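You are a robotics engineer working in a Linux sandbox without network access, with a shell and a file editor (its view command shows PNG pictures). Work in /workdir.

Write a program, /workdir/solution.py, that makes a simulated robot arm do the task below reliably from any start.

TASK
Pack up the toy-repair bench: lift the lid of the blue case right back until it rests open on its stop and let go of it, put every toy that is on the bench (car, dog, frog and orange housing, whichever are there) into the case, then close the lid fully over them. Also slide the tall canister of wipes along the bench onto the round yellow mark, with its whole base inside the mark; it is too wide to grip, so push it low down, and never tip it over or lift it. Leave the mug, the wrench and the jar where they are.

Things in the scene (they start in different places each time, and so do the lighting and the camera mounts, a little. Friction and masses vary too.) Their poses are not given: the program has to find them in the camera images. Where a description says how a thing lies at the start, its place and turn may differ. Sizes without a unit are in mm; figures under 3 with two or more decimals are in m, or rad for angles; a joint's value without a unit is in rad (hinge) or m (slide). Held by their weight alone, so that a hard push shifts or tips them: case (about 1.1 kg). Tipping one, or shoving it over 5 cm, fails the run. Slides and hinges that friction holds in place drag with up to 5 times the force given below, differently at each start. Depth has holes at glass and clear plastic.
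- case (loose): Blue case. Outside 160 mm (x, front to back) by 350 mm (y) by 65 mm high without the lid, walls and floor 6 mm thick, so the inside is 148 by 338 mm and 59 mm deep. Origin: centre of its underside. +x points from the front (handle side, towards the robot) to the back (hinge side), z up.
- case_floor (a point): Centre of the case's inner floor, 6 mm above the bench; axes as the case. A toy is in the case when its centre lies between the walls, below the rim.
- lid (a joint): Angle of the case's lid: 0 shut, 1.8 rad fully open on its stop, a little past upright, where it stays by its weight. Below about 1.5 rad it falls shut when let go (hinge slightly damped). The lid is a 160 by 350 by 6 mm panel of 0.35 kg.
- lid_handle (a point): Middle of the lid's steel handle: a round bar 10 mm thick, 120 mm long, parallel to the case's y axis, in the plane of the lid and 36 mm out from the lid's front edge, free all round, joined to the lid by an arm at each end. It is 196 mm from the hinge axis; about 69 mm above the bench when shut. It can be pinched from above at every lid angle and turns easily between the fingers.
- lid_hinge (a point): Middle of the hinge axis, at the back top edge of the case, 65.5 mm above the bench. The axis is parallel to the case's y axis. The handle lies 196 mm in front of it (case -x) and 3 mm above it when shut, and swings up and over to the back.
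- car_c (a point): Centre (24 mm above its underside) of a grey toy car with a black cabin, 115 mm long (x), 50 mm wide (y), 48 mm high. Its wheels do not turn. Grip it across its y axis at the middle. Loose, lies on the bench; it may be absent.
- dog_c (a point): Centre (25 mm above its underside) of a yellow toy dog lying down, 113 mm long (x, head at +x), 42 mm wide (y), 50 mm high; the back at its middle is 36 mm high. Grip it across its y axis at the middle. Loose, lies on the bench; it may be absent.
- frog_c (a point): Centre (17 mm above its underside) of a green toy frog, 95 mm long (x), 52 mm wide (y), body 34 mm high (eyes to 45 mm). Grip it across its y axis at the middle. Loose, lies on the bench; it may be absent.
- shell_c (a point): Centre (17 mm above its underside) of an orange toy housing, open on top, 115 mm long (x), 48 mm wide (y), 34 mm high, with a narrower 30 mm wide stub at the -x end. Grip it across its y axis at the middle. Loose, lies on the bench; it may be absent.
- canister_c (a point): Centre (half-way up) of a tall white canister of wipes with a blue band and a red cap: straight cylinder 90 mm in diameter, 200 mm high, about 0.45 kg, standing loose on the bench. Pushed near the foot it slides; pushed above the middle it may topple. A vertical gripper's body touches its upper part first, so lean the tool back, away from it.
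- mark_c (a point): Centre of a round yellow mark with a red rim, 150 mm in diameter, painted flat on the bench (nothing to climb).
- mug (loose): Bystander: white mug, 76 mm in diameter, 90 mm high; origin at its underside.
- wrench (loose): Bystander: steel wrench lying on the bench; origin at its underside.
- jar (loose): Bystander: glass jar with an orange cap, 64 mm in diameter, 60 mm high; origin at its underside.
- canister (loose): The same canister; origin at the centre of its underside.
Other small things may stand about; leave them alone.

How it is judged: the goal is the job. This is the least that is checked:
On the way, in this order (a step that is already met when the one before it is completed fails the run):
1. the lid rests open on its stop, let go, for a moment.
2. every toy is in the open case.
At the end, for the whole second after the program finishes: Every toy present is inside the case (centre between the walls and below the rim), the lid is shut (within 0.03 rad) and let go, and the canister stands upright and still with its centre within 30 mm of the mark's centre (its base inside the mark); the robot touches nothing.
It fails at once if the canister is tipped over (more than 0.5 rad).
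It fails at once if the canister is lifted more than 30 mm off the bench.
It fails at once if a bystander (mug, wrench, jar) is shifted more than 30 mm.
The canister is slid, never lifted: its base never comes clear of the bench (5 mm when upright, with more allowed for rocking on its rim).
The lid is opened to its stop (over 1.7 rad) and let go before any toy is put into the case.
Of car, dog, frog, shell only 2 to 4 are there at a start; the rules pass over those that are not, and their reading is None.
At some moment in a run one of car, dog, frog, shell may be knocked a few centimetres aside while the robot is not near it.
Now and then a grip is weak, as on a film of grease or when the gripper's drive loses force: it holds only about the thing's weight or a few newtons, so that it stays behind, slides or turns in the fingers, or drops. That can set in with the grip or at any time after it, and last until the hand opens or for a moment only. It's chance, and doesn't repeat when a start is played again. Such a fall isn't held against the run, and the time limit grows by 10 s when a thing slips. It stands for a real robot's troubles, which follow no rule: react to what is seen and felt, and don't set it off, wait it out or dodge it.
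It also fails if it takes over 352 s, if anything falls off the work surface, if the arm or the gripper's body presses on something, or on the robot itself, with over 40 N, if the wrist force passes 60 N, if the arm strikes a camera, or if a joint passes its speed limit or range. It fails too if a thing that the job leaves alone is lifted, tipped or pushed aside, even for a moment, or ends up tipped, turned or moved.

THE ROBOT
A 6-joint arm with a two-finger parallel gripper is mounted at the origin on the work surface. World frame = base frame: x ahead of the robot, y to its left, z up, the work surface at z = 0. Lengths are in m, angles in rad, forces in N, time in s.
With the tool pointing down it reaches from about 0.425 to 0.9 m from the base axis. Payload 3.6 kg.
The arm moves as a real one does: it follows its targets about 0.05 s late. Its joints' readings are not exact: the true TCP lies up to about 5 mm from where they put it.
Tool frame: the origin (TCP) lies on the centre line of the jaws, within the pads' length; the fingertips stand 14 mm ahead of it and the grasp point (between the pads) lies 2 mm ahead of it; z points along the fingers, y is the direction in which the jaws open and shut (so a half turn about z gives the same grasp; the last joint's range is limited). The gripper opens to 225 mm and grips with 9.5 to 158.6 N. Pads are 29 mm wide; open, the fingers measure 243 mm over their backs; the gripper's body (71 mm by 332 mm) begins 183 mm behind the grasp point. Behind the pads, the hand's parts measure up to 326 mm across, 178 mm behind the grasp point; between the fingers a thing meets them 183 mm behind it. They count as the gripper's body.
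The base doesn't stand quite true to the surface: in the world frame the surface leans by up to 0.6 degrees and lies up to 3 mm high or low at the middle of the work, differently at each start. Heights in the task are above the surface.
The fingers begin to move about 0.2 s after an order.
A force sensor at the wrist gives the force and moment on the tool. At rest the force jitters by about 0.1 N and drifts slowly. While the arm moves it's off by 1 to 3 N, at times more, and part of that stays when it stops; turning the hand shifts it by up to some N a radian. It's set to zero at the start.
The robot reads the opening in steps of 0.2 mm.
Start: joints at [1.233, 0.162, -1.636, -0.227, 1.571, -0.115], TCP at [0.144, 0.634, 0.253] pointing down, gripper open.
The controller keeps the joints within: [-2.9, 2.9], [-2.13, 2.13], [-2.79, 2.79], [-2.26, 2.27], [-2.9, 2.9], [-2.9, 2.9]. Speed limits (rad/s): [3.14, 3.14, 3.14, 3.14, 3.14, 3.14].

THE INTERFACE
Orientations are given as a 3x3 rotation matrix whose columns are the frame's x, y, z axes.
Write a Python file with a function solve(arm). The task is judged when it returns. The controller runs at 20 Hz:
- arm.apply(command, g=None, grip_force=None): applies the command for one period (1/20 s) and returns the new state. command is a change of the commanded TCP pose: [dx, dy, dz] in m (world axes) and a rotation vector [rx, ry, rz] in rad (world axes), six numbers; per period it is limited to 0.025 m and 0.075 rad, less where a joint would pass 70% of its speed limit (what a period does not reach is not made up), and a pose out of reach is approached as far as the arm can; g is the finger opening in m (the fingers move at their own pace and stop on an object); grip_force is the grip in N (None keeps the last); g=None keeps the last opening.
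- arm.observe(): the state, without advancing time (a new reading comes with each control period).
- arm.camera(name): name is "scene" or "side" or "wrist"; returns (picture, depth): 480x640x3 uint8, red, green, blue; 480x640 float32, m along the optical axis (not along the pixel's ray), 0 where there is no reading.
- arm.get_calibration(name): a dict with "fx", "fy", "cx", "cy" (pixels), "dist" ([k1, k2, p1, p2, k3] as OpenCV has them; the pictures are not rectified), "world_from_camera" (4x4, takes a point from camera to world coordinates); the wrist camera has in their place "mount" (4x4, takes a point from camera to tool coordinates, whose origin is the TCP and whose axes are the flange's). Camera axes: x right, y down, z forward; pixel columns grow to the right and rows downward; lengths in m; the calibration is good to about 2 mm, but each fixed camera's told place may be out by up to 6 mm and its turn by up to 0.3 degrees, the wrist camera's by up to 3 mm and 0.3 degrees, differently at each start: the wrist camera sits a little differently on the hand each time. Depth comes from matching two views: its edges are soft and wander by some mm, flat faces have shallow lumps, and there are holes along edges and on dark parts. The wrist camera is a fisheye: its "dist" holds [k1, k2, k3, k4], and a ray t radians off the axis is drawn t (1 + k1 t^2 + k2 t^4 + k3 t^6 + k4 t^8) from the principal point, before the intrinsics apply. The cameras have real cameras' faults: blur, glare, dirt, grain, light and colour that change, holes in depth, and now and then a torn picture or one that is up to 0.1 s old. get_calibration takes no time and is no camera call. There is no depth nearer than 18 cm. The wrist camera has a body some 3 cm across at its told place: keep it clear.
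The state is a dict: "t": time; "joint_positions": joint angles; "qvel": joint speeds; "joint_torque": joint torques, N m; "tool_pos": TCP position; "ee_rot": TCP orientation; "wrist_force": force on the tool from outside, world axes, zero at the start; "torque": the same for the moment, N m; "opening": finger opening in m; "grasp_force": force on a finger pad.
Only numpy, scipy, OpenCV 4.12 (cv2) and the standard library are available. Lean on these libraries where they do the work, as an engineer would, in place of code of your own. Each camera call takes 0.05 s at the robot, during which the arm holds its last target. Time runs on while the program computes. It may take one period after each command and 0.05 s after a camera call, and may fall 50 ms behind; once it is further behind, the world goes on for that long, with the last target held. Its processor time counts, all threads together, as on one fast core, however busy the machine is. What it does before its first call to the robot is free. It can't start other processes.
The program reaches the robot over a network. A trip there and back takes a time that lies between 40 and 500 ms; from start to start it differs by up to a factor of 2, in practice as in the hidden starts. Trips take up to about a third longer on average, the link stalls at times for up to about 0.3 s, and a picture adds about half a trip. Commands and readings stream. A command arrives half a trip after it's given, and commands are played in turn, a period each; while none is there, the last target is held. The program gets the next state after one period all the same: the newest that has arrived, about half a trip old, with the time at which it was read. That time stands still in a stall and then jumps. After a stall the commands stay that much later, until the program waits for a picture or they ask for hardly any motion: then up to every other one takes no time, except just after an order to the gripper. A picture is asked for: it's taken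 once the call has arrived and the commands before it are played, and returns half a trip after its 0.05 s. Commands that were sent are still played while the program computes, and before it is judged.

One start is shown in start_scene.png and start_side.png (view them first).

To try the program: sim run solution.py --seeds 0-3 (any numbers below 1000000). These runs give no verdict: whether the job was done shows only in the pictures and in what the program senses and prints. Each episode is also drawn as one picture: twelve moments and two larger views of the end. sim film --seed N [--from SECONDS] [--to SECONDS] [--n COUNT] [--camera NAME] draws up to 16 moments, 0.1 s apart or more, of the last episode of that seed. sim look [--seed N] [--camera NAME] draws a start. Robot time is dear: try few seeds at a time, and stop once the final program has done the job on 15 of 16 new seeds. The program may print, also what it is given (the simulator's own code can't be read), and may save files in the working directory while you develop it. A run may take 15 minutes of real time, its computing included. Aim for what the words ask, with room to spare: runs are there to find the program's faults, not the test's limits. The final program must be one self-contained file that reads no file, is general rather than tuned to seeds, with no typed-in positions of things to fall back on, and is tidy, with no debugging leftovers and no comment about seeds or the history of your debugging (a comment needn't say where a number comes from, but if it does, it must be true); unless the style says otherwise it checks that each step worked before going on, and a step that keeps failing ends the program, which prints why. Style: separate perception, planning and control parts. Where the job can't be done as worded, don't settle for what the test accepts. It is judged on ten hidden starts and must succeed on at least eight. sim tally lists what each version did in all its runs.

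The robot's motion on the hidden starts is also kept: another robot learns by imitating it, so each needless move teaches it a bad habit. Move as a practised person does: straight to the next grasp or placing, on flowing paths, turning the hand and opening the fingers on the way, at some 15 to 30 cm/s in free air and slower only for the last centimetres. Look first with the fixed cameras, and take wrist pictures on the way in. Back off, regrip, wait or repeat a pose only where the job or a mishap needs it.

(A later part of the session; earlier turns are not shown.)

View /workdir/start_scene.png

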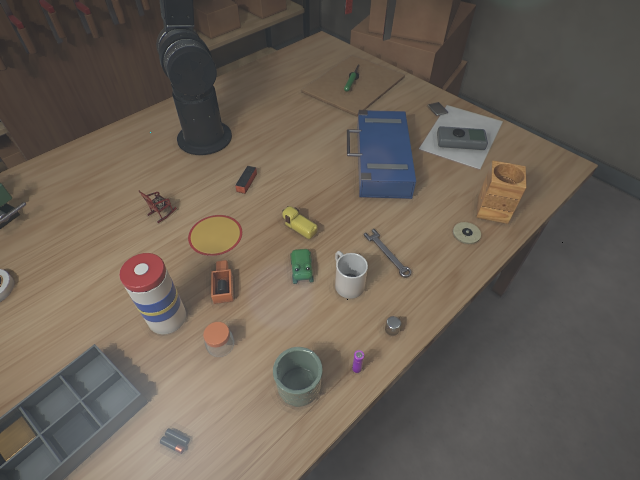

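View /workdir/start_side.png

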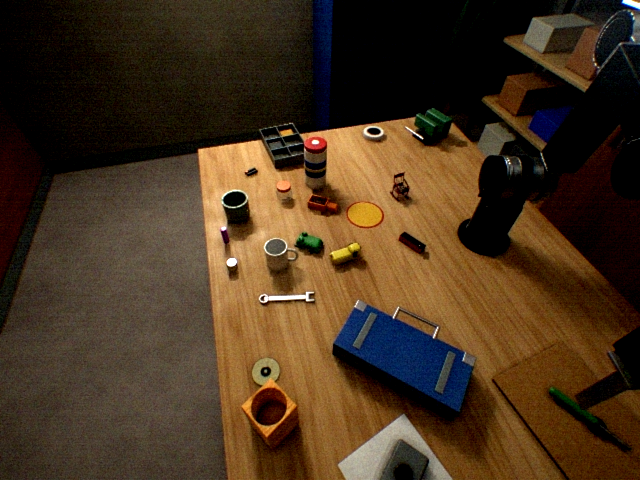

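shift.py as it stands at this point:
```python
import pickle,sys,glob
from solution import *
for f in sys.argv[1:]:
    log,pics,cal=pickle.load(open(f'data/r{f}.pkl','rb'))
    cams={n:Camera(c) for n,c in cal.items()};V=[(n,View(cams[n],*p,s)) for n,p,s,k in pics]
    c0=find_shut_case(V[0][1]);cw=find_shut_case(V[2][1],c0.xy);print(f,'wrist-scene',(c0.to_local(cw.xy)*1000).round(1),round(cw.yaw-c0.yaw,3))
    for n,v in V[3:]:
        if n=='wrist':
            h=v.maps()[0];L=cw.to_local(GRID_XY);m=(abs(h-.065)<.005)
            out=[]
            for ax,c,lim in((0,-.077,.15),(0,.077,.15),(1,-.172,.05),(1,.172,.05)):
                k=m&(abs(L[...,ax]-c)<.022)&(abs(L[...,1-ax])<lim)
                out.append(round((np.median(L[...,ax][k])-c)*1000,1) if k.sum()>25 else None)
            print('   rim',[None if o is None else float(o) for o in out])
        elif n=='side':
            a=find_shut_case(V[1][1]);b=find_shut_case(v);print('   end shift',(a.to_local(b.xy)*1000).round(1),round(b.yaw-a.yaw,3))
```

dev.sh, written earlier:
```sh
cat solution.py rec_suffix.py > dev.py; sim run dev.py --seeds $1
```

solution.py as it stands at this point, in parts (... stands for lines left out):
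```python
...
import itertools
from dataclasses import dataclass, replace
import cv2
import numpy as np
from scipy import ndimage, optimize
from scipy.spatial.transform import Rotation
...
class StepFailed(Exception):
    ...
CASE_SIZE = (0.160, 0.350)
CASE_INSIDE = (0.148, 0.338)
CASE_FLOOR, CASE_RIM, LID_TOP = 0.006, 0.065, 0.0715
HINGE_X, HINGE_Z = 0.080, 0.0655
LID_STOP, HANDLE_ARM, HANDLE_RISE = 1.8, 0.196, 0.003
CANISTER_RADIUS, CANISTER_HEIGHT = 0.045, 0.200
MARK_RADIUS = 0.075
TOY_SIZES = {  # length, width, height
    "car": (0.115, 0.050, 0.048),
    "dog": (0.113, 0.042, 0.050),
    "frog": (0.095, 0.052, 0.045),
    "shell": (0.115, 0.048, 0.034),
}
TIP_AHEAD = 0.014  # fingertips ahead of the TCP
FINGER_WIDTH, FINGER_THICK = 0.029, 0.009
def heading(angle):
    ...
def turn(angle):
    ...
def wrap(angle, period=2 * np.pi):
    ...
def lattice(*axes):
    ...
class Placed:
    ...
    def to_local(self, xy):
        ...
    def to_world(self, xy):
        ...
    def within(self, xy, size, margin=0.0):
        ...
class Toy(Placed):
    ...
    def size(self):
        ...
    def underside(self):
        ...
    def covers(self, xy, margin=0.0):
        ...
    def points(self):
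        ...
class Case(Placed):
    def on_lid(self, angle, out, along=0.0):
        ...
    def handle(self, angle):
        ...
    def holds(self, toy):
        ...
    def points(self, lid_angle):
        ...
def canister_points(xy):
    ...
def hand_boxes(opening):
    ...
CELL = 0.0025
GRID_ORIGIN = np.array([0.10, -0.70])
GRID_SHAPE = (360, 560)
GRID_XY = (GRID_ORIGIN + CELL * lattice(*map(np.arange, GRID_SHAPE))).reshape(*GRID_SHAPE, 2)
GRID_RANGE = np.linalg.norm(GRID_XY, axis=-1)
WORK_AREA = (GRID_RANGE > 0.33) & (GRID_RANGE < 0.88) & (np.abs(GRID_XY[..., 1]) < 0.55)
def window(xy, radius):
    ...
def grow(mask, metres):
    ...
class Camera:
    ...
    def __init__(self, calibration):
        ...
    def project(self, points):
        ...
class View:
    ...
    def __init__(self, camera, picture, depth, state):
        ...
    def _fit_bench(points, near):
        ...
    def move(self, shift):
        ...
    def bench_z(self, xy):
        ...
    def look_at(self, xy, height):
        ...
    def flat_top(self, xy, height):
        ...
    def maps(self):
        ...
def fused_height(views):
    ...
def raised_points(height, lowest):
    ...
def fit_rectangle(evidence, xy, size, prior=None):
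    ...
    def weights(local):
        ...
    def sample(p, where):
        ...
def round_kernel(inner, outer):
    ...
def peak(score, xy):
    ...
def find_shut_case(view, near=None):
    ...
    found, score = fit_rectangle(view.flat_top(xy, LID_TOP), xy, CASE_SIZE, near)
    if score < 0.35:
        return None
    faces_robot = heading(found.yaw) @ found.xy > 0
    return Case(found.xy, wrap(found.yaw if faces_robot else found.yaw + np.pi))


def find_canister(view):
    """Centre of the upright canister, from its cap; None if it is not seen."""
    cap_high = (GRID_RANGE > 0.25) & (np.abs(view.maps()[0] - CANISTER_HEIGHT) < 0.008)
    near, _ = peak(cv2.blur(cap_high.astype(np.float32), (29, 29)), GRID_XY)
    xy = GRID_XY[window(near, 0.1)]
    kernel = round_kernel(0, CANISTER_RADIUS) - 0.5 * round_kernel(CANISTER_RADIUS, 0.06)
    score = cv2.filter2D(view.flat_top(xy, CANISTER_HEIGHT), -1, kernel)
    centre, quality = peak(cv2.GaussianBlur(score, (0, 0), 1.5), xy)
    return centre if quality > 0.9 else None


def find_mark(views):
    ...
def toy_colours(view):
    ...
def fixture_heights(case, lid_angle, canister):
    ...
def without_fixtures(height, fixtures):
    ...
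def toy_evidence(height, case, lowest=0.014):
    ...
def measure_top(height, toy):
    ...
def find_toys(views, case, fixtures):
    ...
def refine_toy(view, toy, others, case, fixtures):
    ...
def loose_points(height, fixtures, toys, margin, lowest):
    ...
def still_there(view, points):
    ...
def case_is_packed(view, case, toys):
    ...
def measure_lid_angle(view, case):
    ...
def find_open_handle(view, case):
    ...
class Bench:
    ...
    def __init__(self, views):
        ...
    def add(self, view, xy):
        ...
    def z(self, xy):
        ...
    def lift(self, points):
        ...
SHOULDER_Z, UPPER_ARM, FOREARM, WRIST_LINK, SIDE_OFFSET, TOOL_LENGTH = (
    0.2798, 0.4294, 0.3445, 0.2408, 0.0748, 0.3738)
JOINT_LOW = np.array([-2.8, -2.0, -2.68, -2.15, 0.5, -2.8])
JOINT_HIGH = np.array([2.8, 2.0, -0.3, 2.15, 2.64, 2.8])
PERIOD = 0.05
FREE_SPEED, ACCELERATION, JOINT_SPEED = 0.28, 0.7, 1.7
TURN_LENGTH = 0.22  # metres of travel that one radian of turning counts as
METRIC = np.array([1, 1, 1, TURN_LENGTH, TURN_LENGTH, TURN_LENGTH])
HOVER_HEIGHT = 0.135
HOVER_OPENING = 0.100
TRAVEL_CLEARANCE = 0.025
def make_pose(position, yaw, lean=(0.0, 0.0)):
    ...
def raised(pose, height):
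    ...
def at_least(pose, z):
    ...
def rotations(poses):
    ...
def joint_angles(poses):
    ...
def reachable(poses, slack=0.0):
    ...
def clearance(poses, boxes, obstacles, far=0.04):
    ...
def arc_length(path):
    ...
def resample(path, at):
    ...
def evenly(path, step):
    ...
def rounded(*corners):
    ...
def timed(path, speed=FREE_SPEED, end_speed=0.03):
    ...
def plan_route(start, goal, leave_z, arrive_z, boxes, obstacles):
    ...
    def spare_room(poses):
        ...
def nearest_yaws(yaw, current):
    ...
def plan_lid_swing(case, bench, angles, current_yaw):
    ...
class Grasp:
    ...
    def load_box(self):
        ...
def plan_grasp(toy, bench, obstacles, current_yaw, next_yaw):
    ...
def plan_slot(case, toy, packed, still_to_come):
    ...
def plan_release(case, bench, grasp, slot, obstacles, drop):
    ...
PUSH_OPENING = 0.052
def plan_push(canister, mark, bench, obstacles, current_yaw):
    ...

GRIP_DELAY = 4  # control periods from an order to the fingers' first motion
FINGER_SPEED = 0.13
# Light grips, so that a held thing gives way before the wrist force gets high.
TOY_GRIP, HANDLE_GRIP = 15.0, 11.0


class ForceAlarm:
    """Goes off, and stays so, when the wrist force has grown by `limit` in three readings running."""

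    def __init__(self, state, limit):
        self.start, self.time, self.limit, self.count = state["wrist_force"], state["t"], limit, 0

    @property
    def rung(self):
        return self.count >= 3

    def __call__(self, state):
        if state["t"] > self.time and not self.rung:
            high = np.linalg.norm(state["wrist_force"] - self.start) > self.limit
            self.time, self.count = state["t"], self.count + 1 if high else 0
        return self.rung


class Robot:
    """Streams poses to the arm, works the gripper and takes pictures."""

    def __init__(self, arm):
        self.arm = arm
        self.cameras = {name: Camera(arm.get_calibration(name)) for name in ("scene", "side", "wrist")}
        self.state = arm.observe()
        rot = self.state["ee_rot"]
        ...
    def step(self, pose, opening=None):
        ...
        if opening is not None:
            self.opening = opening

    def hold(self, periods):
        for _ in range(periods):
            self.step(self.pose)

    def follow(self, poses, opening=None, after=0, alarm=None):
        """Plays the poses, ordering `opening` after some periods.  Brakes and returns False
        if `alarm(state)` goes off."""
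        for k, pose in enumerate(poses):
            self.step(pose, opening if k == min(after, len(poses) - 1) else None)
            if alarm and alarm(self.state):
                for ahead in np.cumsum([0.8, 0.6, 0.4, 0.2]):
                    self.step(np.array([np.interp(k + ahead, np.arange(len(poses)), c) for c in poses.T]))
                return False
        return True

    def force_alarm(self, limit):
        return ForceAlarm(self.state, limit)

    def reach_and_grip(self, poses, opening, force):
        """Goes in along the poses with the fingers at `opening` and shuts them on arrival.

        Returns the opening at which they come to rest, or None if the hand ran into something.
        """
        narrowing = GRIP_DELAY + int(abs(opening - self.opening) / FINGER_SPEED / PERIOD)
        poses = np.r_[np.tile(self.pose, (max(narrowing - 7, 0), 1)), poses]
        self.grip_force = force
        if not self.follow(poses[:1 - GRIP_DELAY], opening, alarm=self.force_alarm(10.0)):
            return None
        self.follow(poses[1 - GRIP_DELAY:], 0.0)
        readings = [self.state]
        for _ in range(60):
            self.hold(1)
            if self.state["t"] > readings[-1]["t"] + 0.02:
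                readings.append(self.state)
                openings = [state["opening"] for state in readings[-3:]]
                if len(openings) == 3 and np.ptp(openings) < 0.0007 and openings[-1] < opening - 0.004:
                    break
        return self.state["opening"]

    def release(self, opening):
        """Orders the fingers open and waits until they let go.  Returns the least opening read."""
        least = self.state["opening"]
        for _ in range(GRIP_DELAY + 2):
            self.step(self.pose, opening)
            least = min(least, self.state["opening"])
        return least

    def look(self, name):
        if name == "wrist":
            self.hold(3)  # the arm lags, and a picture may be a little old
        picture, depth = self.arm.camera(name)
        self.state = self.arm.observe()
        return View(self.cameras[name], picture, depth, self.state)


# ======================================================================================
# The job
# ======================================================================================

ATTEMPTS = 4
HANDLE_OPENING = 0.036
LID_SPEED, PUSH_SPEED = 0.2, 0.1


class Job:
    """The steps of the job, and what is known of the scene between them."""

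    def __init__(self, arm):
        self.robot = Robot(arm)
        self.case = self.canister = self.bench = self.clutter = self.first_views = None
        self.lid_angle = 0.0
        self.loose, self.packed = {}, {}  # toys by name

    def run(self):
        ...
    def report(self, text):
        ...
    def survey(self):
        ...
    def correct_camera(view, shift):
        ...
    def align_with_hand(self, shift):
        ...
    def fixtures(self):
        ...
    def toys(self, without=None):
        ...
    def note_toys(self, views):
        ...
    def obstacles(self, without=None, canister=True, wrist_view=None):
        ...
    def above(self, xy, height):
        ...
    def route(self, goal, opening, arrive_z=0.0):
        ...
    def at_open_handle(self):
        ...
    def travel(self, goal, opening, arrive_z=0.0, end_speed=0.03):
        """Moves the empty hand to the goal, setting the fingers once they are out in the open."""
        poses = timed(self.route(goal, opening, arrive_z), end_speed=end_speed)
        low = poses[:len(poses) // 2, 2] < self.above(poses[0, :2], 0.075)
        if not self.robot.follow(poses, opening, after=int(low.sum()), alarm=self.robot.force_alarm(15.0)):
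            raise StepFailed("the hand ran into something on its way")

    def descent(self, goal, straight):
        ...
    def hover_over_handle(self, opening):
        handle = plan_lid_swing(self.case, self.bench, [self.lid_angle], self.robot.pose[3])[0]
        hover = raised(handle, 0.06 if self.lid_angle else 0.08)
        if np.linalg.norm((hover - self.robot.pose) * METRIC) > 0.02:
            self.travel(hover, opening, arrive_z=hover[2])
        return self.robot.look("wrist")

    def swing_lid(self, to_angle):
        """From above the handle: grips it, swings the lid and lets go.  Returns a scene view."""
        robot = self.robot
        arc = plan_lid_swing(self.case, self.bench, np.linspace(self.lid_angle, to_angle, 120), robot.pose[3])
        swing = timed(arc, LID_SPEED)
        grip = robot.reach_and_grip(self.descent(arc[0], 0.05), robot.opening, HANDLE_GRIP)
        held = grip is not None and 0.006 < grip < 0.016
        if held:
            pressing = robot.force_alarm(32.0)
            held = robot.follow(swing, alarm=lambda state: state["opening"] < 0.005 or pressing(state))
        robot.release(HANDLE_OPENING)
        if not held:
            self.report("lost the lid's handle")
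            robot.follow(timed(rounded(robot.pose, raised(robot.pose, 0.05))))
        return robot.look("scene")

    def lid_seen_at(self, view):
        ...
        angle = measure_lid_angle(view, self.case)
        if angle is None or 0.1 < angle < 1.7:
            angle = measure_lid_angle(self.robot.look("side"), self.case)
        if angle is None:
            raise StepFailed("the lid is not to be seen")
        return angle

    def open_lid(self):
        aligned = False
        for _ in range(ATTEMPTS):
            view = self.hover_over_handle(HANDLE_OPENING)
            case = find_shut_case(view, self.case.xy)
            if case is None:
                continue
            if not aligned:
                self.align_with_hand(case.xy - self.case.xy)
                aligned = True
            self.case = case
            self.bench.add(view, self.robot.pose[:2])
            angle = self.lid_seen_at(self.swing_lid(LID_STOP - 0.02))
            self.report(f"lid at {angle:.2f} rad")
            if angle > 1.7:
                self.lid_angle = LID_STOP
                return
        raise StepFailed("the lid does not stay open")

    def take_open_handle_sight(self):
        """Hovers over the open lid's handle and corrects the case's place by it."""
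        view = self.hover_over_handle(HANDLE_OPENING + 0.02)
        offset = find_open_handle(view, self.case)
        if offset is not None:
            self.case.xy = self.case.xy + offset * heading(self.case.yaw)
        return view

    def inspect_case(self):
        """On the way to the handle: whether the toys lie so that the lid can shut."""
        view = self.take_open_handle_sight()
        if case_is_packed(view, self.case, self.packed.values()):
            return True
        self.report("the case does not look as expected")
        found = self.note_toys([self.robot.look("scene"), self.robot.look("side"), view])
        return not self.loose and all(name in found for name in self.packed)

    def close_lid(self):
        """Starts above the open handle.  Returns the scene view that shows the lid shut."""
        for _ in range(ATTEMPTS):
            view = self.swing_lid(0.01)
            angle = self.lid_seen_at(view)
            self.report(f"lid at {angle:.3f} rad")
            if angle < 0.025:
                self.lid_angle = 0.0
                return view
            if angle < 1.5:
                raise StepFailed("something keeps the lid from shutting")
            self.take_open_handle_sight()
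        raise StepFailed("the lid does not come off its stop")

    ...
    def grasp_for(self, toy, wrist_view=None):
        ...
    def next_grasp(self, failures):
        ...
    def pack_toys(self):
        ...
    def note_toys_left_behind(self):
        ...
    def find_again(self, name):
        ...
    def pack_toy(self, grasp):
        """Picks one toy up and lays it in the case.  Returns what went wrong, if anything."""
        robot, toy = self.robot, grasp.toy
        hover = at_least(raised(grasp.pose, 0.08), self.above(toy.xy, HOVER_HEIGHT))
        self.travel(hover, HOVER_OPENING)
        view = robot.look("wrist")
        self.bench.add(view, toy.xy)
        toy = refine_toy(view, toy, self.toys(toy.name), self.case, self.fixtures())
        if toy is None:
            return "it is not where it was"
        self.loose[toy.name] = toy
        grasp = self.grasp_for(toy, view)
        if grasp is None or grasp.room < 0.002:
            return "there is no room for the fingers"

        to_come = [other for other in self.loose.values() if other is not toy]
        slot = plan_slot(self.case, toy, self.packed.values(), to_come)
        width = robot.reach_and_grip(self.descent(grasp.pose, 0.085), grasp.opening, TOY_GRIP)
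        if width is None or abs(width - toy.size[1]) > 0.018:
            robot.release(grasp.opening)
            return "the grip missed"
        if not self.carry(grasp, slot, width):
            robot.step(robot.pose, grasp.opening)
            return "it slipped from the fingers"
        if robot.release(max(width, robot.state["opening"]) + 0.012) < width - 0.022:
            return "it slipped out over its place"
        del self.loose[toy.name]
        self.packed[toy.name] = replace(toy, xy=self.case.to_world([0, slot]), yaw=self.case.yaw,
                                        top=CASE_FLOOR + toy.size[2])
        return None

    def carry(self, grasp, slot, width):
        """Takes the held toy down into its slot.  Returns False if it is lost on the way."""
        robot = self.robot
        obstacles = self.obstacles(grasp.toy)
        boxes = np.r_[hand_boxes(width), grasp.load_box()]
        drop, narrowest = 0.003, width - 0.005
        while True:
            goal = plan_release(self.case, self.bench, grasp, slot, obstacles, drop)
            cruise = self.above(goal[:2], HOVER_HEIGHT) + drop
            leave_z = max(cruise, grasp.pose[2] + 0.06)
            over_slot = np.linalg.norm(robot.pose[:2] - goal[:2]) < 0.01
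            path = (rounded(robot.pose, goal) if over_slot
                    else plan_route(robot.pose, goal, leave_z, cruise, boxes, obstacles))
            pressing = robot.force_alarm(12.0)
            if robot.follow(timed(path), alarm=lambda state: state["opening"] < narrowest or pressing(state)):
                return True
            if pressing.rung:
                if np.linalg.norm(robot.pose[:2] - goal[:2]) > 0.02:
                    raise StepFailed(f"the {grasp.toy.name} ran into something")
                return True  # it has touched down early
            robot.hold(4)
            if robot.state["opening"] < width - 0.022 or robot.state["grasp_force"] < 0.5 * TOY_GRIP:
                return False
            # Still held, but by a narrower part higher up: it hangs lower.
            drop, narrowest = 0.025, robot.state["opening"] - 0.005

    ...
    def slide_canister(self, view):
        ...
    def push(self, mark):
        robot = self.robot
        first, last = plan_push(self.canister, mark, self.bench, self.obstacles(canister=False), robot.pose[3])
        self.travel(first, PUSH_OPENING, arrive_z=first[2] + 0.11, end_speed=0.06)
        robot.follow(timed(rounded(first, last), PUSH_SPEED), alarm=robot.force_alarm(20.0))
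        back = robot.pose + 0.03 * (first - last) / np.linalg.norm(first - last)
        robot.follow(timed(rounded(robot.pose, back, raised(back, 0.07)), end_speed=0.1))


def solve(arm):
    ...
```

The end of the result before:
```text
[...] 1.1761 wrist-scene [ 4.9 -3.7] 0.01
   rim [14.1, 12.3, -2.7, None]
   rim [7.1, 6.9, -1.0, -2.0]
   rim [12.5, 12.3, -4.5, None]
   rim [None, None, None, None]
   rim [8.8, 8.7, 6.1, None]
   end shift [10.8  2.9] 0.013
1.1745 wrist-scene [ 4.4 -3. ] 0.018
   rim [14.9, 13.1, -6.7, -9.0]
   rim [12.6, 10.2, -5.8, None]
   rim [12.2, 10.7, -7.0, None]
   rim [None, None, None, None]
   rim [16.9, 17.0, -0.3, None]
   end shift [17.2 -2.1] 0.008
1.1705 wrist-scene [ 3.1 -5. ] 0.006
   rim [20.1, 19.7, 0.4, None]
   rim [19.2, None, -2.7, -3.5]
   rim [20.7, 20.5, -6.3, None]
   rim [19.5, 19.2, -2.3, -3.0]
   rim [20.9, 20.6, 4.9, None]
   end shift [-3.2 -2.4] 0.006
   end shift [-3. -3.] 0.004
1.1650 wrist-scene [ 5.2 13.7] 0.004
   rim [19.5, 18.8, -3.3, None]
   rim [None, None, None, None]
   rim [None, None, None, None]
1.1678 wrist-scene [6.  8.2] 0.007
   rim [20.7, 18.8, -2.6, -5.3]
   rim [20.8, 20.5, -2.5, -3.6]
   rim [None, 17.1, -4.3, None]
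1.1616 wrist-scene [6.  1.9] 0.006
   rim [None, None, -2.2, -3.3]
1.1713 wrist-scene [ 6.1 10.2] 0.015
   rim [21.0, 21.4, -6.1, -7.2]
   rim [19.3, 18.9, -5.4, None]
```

```bash
cd /workdir; cat > edit3.py <<'E'
s=open('solution.py').read()
def rep(a,b):
    global s
    assert s.count(a)==1,(s.count(a),a)
    s=s.replace(a,b)
def between(a,b,new):
    global s
    i=s.index(a);j=s.index(b,i);s=s[:i]+new+s[j:]
rep('''def find_canister(view):''','''def find_open_case(view, case):
    """The case near its last known place, from the rim of its front and end walls."""
    rim = view.xyz[view.valid & (np.abs(view.xyz[..., 2] - CASE_RIM + 0.003) < 0.006)][:, :2]
    x, y = case.to_local(rim).T
    rim = rim[(x > -0.115) & (x < 0.05) & (np.abs(y) < 0.21)]
    if len(rim) < 100:
        return case
    half = (np.array(CASE_SIZE) + CASE_INSIDE) / 4

    def off_rim(p):
        x, y = Placed(p[:2], p[2]).to_local(rim).T
        return np.maximum(-x - half[0], np.abs(y) - half[1])

    p = np.r_[case.xy, case.yaw]
    for scale in (0.01, 0.003):
        p = optimize.least_squares(off_rim, p, loss="cauchy", f_scale=scale, x_scale=[1, 1, 6], max_nfev=12).x
    return Case(p[:2], p[2])


def find_canister(view):''')
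between('class ForceAlarm','class Robot','''class ForceAlarm:
    """Goes off, and stays so, when the wrist force has grown by `limit` in three readings running."""

    def __init__(self, limit):
        self.limit, self.least, self.time, self.count = limit, np.inf, -np.inf, 0

    @property
    def rung(self):
        return self.count >= 3

    def __call__(self, state):
        if state["t"] > self.time and not self.rung:
            force = np.linalg.norm(state["wrist_force"])
            self.time, self.least = state["t"], min(self.least, force)
            self.count = self.count + 1 if force > self.least + self.limit else 0
        return self.rung


''')
between('    def follow(','                for ahead in','''    def follow(self, poses, openings=None, alarm=None):
        """Plays the poses, with `openings` as {period: order to the fingers}.

        Brakes and returns False if `alarm(state)` goes off.
        """
        for k, pose in enumerate(poses):
            self.step(pose, (openings or {}).get(k))
            if alarm and alarm(self.state):
''')
between('    def force_alarm','    def reach_and_grip','')
rep('opening, alarm=self.force_alarm(10.0))','{0: opening}, ForceAlarm(10.0))')
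rep('poses[1 - GRIP_DELAY:], 0.0)','poses[1 - GRIP_DELAY:], {0: 0.0})')
between('    def release(','    def look(self, name)','''    def release(self, opening):
        """Orders the fingers open and waits until they let go.  Returns the states read meanwhile."""
        states = []
        for _ in range(GRIP_DELAY + 2):
            self.step(self.pose, opening)
            states.append(self.state)
        return states

''')
rep('poses, opening, after=int(low.sum()), alarm=self.robot.force_alarm(15.0))','poses, {int(low.sum()): opening}, ForceAlarm(15.0))')
rep('robot.force_alarm(20.0)','ForceAlarm(20.0)')
rep('''HANDLE_OPENING = 0.036
''','''HANDLE_OPENING = 0.036
# Pinched near upright, the lid turns a small error in height into a shove on the case.
# Above STEEP the bar therefore runs loose between the fingers.
STEEP, LOOSE_OPENING = 0.95, 0.016
''')
between('    def swing_lid(','    def open_lid','''    def lid_arc(self, to_angle):
        """Timed poses that swing the lid, and the period at which to change the hold on the bar."""
        angles = np.linspace(self.lid_angle, to_angle, 120)
        arc = plan_lid_swing(self.case, self.bench, angles, self.robot.pose[3])
        swing = timed(arc, LID_SPEED)
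        steep = arc[np.argmin(np.abs(angles - STEEP))]
        return arc[0], swing, int(np.argmin(np.linalg.norm(swing - steep, axis=1))) - GRIP_DELAY

    def swing_lid(self, swing, openings):
        """Returns whether the handle stayed between the fingers."""
        pressing = ForceAlarm(25.0)
        return self.robot.follow(swing, openings, lambda state: state["opening"] < 0.005 or pressing(state))

    def let_go_of_lid(self, held):
        """Returns the lid's angle, and the scene view taken for it."""
        robot = self.robot
        robot.release(HANDLE_OPENING)
        if not held:
            self.report("lost the lid's handle")
            robot.follow(timed(rounded(robot.pose, raised(robot.pose, 0.05))))
        view = robot.look("scene")
        angle = measure_lid_angle(view, self.case)
        for name in ("side", "scene", "side"):
            if angle is not None and not LID_SHUT < angle < LID_OPEN:
                break
            angle = measure_lid_angle(robot.look(name), self.case)
        if angle is None:
            raise StepFailed("the lid is not to be seen")
        self.report(f"lid at {angle:.2f} rad")
        return angle, view

''')
rep('''LID_SPEED, PUSH''','''LID_SHUT, LID_OPEN = 0.025, 1.7
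LID_SPEED, PUSH''')
between('            angle = self.lid_seen_at(self.swing_lid(LID','        raise StepFailed("the lid does not stay','''            start, swing, steep = self.lid_arc(LID_STOP - 0.02)
            grip = self.robot.reach_and_grip(self.descent(start, 0.05), HANDLE_OPENING, HANDLE_GRIP)
            held = grip is not None and 0.006 < grip < 0.016 and self.swing_lid(swing, {steep: LOOSE_OPENING})
            angle, view = self.let_go_of_lid(held)
            if angle > LID_OPEN:
                self.lid_angle = LID_STOP
                self.case = find_open_case(view, self.case)
                return
''')
between('            view = self.swing_lid(0.01)','                self.lid_angle = 0.0','''            start, swing, steep = self.lid_arc(0.0)
            descent = self.descent(start, 0.05)
            self.robot.grip_force = HANDLE_GRIP
            held = (self.robot.follow(descent, {len(descent) - GRIP_DELAY: LOOSE_OPENING}, ForceAlarm(10.0))
                    and self.swing_lid(swing, {steep - 2: 0.0}))
            angle, view = self.let_go_of_lid(held)
            if angle < LID_SHUT:
''')
rep('HANDLE_OPENING + 0.02)','HANDLE_OPENING)')
between('        if not self.carry(','        del self.loose[toy.name]','''        pressing = ForceAlarm(12.0)
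        if not self.carry(grasp, slot, width, pressing):
            robot.step(robot.pose, grasp.opening)
            return "it slipped from the fingers"
        states = robot.release(width + 0.012)
        if min(state["opening"] for state in states) < width - 0.022:
            return "it slipped out over its place"
        if any(pressing(state) for state in states):
            return "it touched down early"
''')
rep('def carry(self, grasp, slot, width):','def carry(self, grasp, slot, width, pressing):')
rep('''            pressing = robot.force_alarm(12.0)
''','')
rep('return True  # it has touched down early','return True')
open('solution.py','w').write(s)
E
python3 edit3.py; cat >> shift.py <<'E'
    t=__import__('time').process_time();o=find_open_case(V[3][1],Case(c0.xy,cw.yaw));print('   scene rim',(Case(c0.xy,cw.yaw).to_local(o.xy)*1000).round(1),round(o.yaw-cw.yaw,3),'cpu',round(__import__('time').process_time()-t,3))
E
python3 shift.py 1.1761 1.1745 1.1705 1.1650 1.1678 1.1616 1.1713; bash dev.sh 23-26
```

```text
1.1761 wrist-scene [ 4.9 -3.7] 0.01
   rim [14.1, 12.3, -2.7, None]
   rim [7.1, 6.9, -1.0, -2.0]
   rim [12.5, 12.3, -4.5, None]
   rim [None, None, None, None]
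   rim [8.8, 8.7, 6.1, None]
   end shift [10.8  2.9] 0.013
   scene rim [14.7  3.7] -0.006 cpu 0.01
1.1745 wrist-scene [ 4.4 -3. ] 0.018
   rim [14.9, 13.1, -6.7, -9.0]
   rim [12.6, 10.2, -5.8, None]
   rim [12.2, 10.7, -7.0, None]
   rim [None, None, None, None]
   rim [16.9, 17.0, -0.3, None]
   end shift [17.2 -2.1] 0.008
   scene rim [21.4  0.3] -0.014 cpu 0.009
1.1705 wrist-scene [ 3.1 -5. ] 0.006
   rim [20.1, 19.7, 0.4, None]
   rim [19.2, None, -2.7, -3.5]
   rim [20.7, 20.5, -6.3, None]
   rim [19.5, 19.2, -2.3, -3.0]
   rim [20.9, 20.6, 4.9, None]
   end shift [-3.2 -2.4] 0.006
   end shift [-3. -3.] 0.004
   scene rim [27.3 -1.9] 0.01 cpu 0.006
1.1650 wrist-scene [ 5.2 13.7] 0.004
   rim [19.5, 18.8, -3.3, None]
   rim [None, None, None, None]
   rim [None, None, None, None]
   scene rim [24.3  1.9] -0.007 cpu 0.008
1.1678 wrist-scene [6.  8.2] 0.007
   rim [20.7, 18.8, -2.6, -5.3]
   rim [20.8, 20.5, -2.5, -3.6]
   rim [None, 17.1, -4.3, None]
   scene rim [26.4  4.7] -0.002 cpu 0.011
1.1616 wrist-scene [6.  1.9] 0.006
   rim [None, None, -2.2, -3.3]
   scene rim [26.3  3.4] 0.029 cpu 0.011
1.1713 wrist-scene [ 6.1 10.2] 0.015
   rim [21.0, 21.4, -6.1, -7.2]
   rim [19.3, 18.9, -5.4, None]
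   scene rim [32.2  3. ] -0.007 cpu 0.006
seed 23: ran (40.53 s, 0.72 s of it while the program computed)
  peaks (forces smoothed over 0.04 s; joint_speed as a share of its limit): {'wrist_N': 21.72, 'joint_speed': 0.43}
  printed:
    [  0.7 s] toys on the bench: car, shell
    [  8.7 s] lid at 1.87 rad
    [ 16.7 s] shell is in the case
    [ 24.3 s] car is in the case
    [ 31.8 s] lid at 0.01 rad
    [ 31.8 s] canister 145 mm from the mark's centre
    [ 39.1 s] canister 4 mm from the mark's centre
    [ 39.1 s] the job is done
    cpu pauses [0.36, 0.07, 0.09, 0.1, 0.24, 0.32]
    rec 1.1616
seed 24: stopped at 31.18 s: the force at the wrist passed 60 N (31.18 s, 0.57 s of it while the program computed)
  peaks (forces smoothed over 0.04 s; joint_speed as a share of its limit): {'wrist_N': 69.7, 'joint_speed': 0.36}
  printed:
    [  0.8 s] toys on the bench: dog, shell
    [  9.1 s] lid at 1.86 rad
    [ 15.3 s] shell: it slipped from the fingers
    [ 23.8 s] dog is in the case
seed 25: ran (60.59 s, 1.02 s of it while the program computed)
  peaks (forces smoothed over 0.04 s; joint_speed as a share of its limit): {'wrist_N': 10.43, 'joint_speed': 0.47}
  printed:
    [  0.7 s] toys on the bench: car, dog, frog, shell
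    [  9.2 s] lid at 1.85 rad
    [ 17.8 s] car is in the case
    [ 26.0 s] shell is in the case
    [ 34.7 s] dog is in the case
    [ 43.4 s] frog is in the case
    [ 51.0 s] lid at -0.00 rad
    [ 51.0 s] canister 218 mm from the mark's centre
    [ 59.1 s] canister 4 mm from the mark's centre
    [ 59.1 s] the job is done
    cpu pauses [0.59, 0.08, 0.07, 0.1, 0.08, 0.11, 0.27, 0.35]
    rec 1.1728
seed 26: ran (60.93 s, 1.12 s of it while the program computed)
  peaks (forces smoothed over 0.04 s; joint_speed as a share of its limit): {'wrist_N': 10.04, 'joint_speed': 0.52}
  printed:
    [  0.5 s] toys on the bench: car, dog, frog, shell
    [  8.4 s] lid at 1.82 rad
    [ 16.8 s] shell is in the case
    [ 23.9 s] frog is in the case
    [ 32.1 s] dog is in the case
    [ 40.1 s] car is in the case
    [ 47.4 s] lid at 0.00 rad
    [ 47.4 s] canister 225 mm from the mark's centre
    [ 54.3 s] canister 148 mm from the mark's centre
    [ 59.5 s] canister 7 mm from the mark's centre
    [ 59.5 s] the job is done
    cpu pauses [0.53, 0.1, 0.06, 0.08, 0.24, 0.11, 0.09, 0.09, 0.24, 0.37, 0.11]
    rec 1.1705
seed 23 drawn, picture: /workdir/pics/film_26_23.png
seed 24 drawn, picture: /workdir/pics/film_26_24.png
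seed 25 drawn, picture: /workdir/pics/film_26_25.png
seed 26 drawn, picture: /workdir/pics/film_26_26.png
4 run
```

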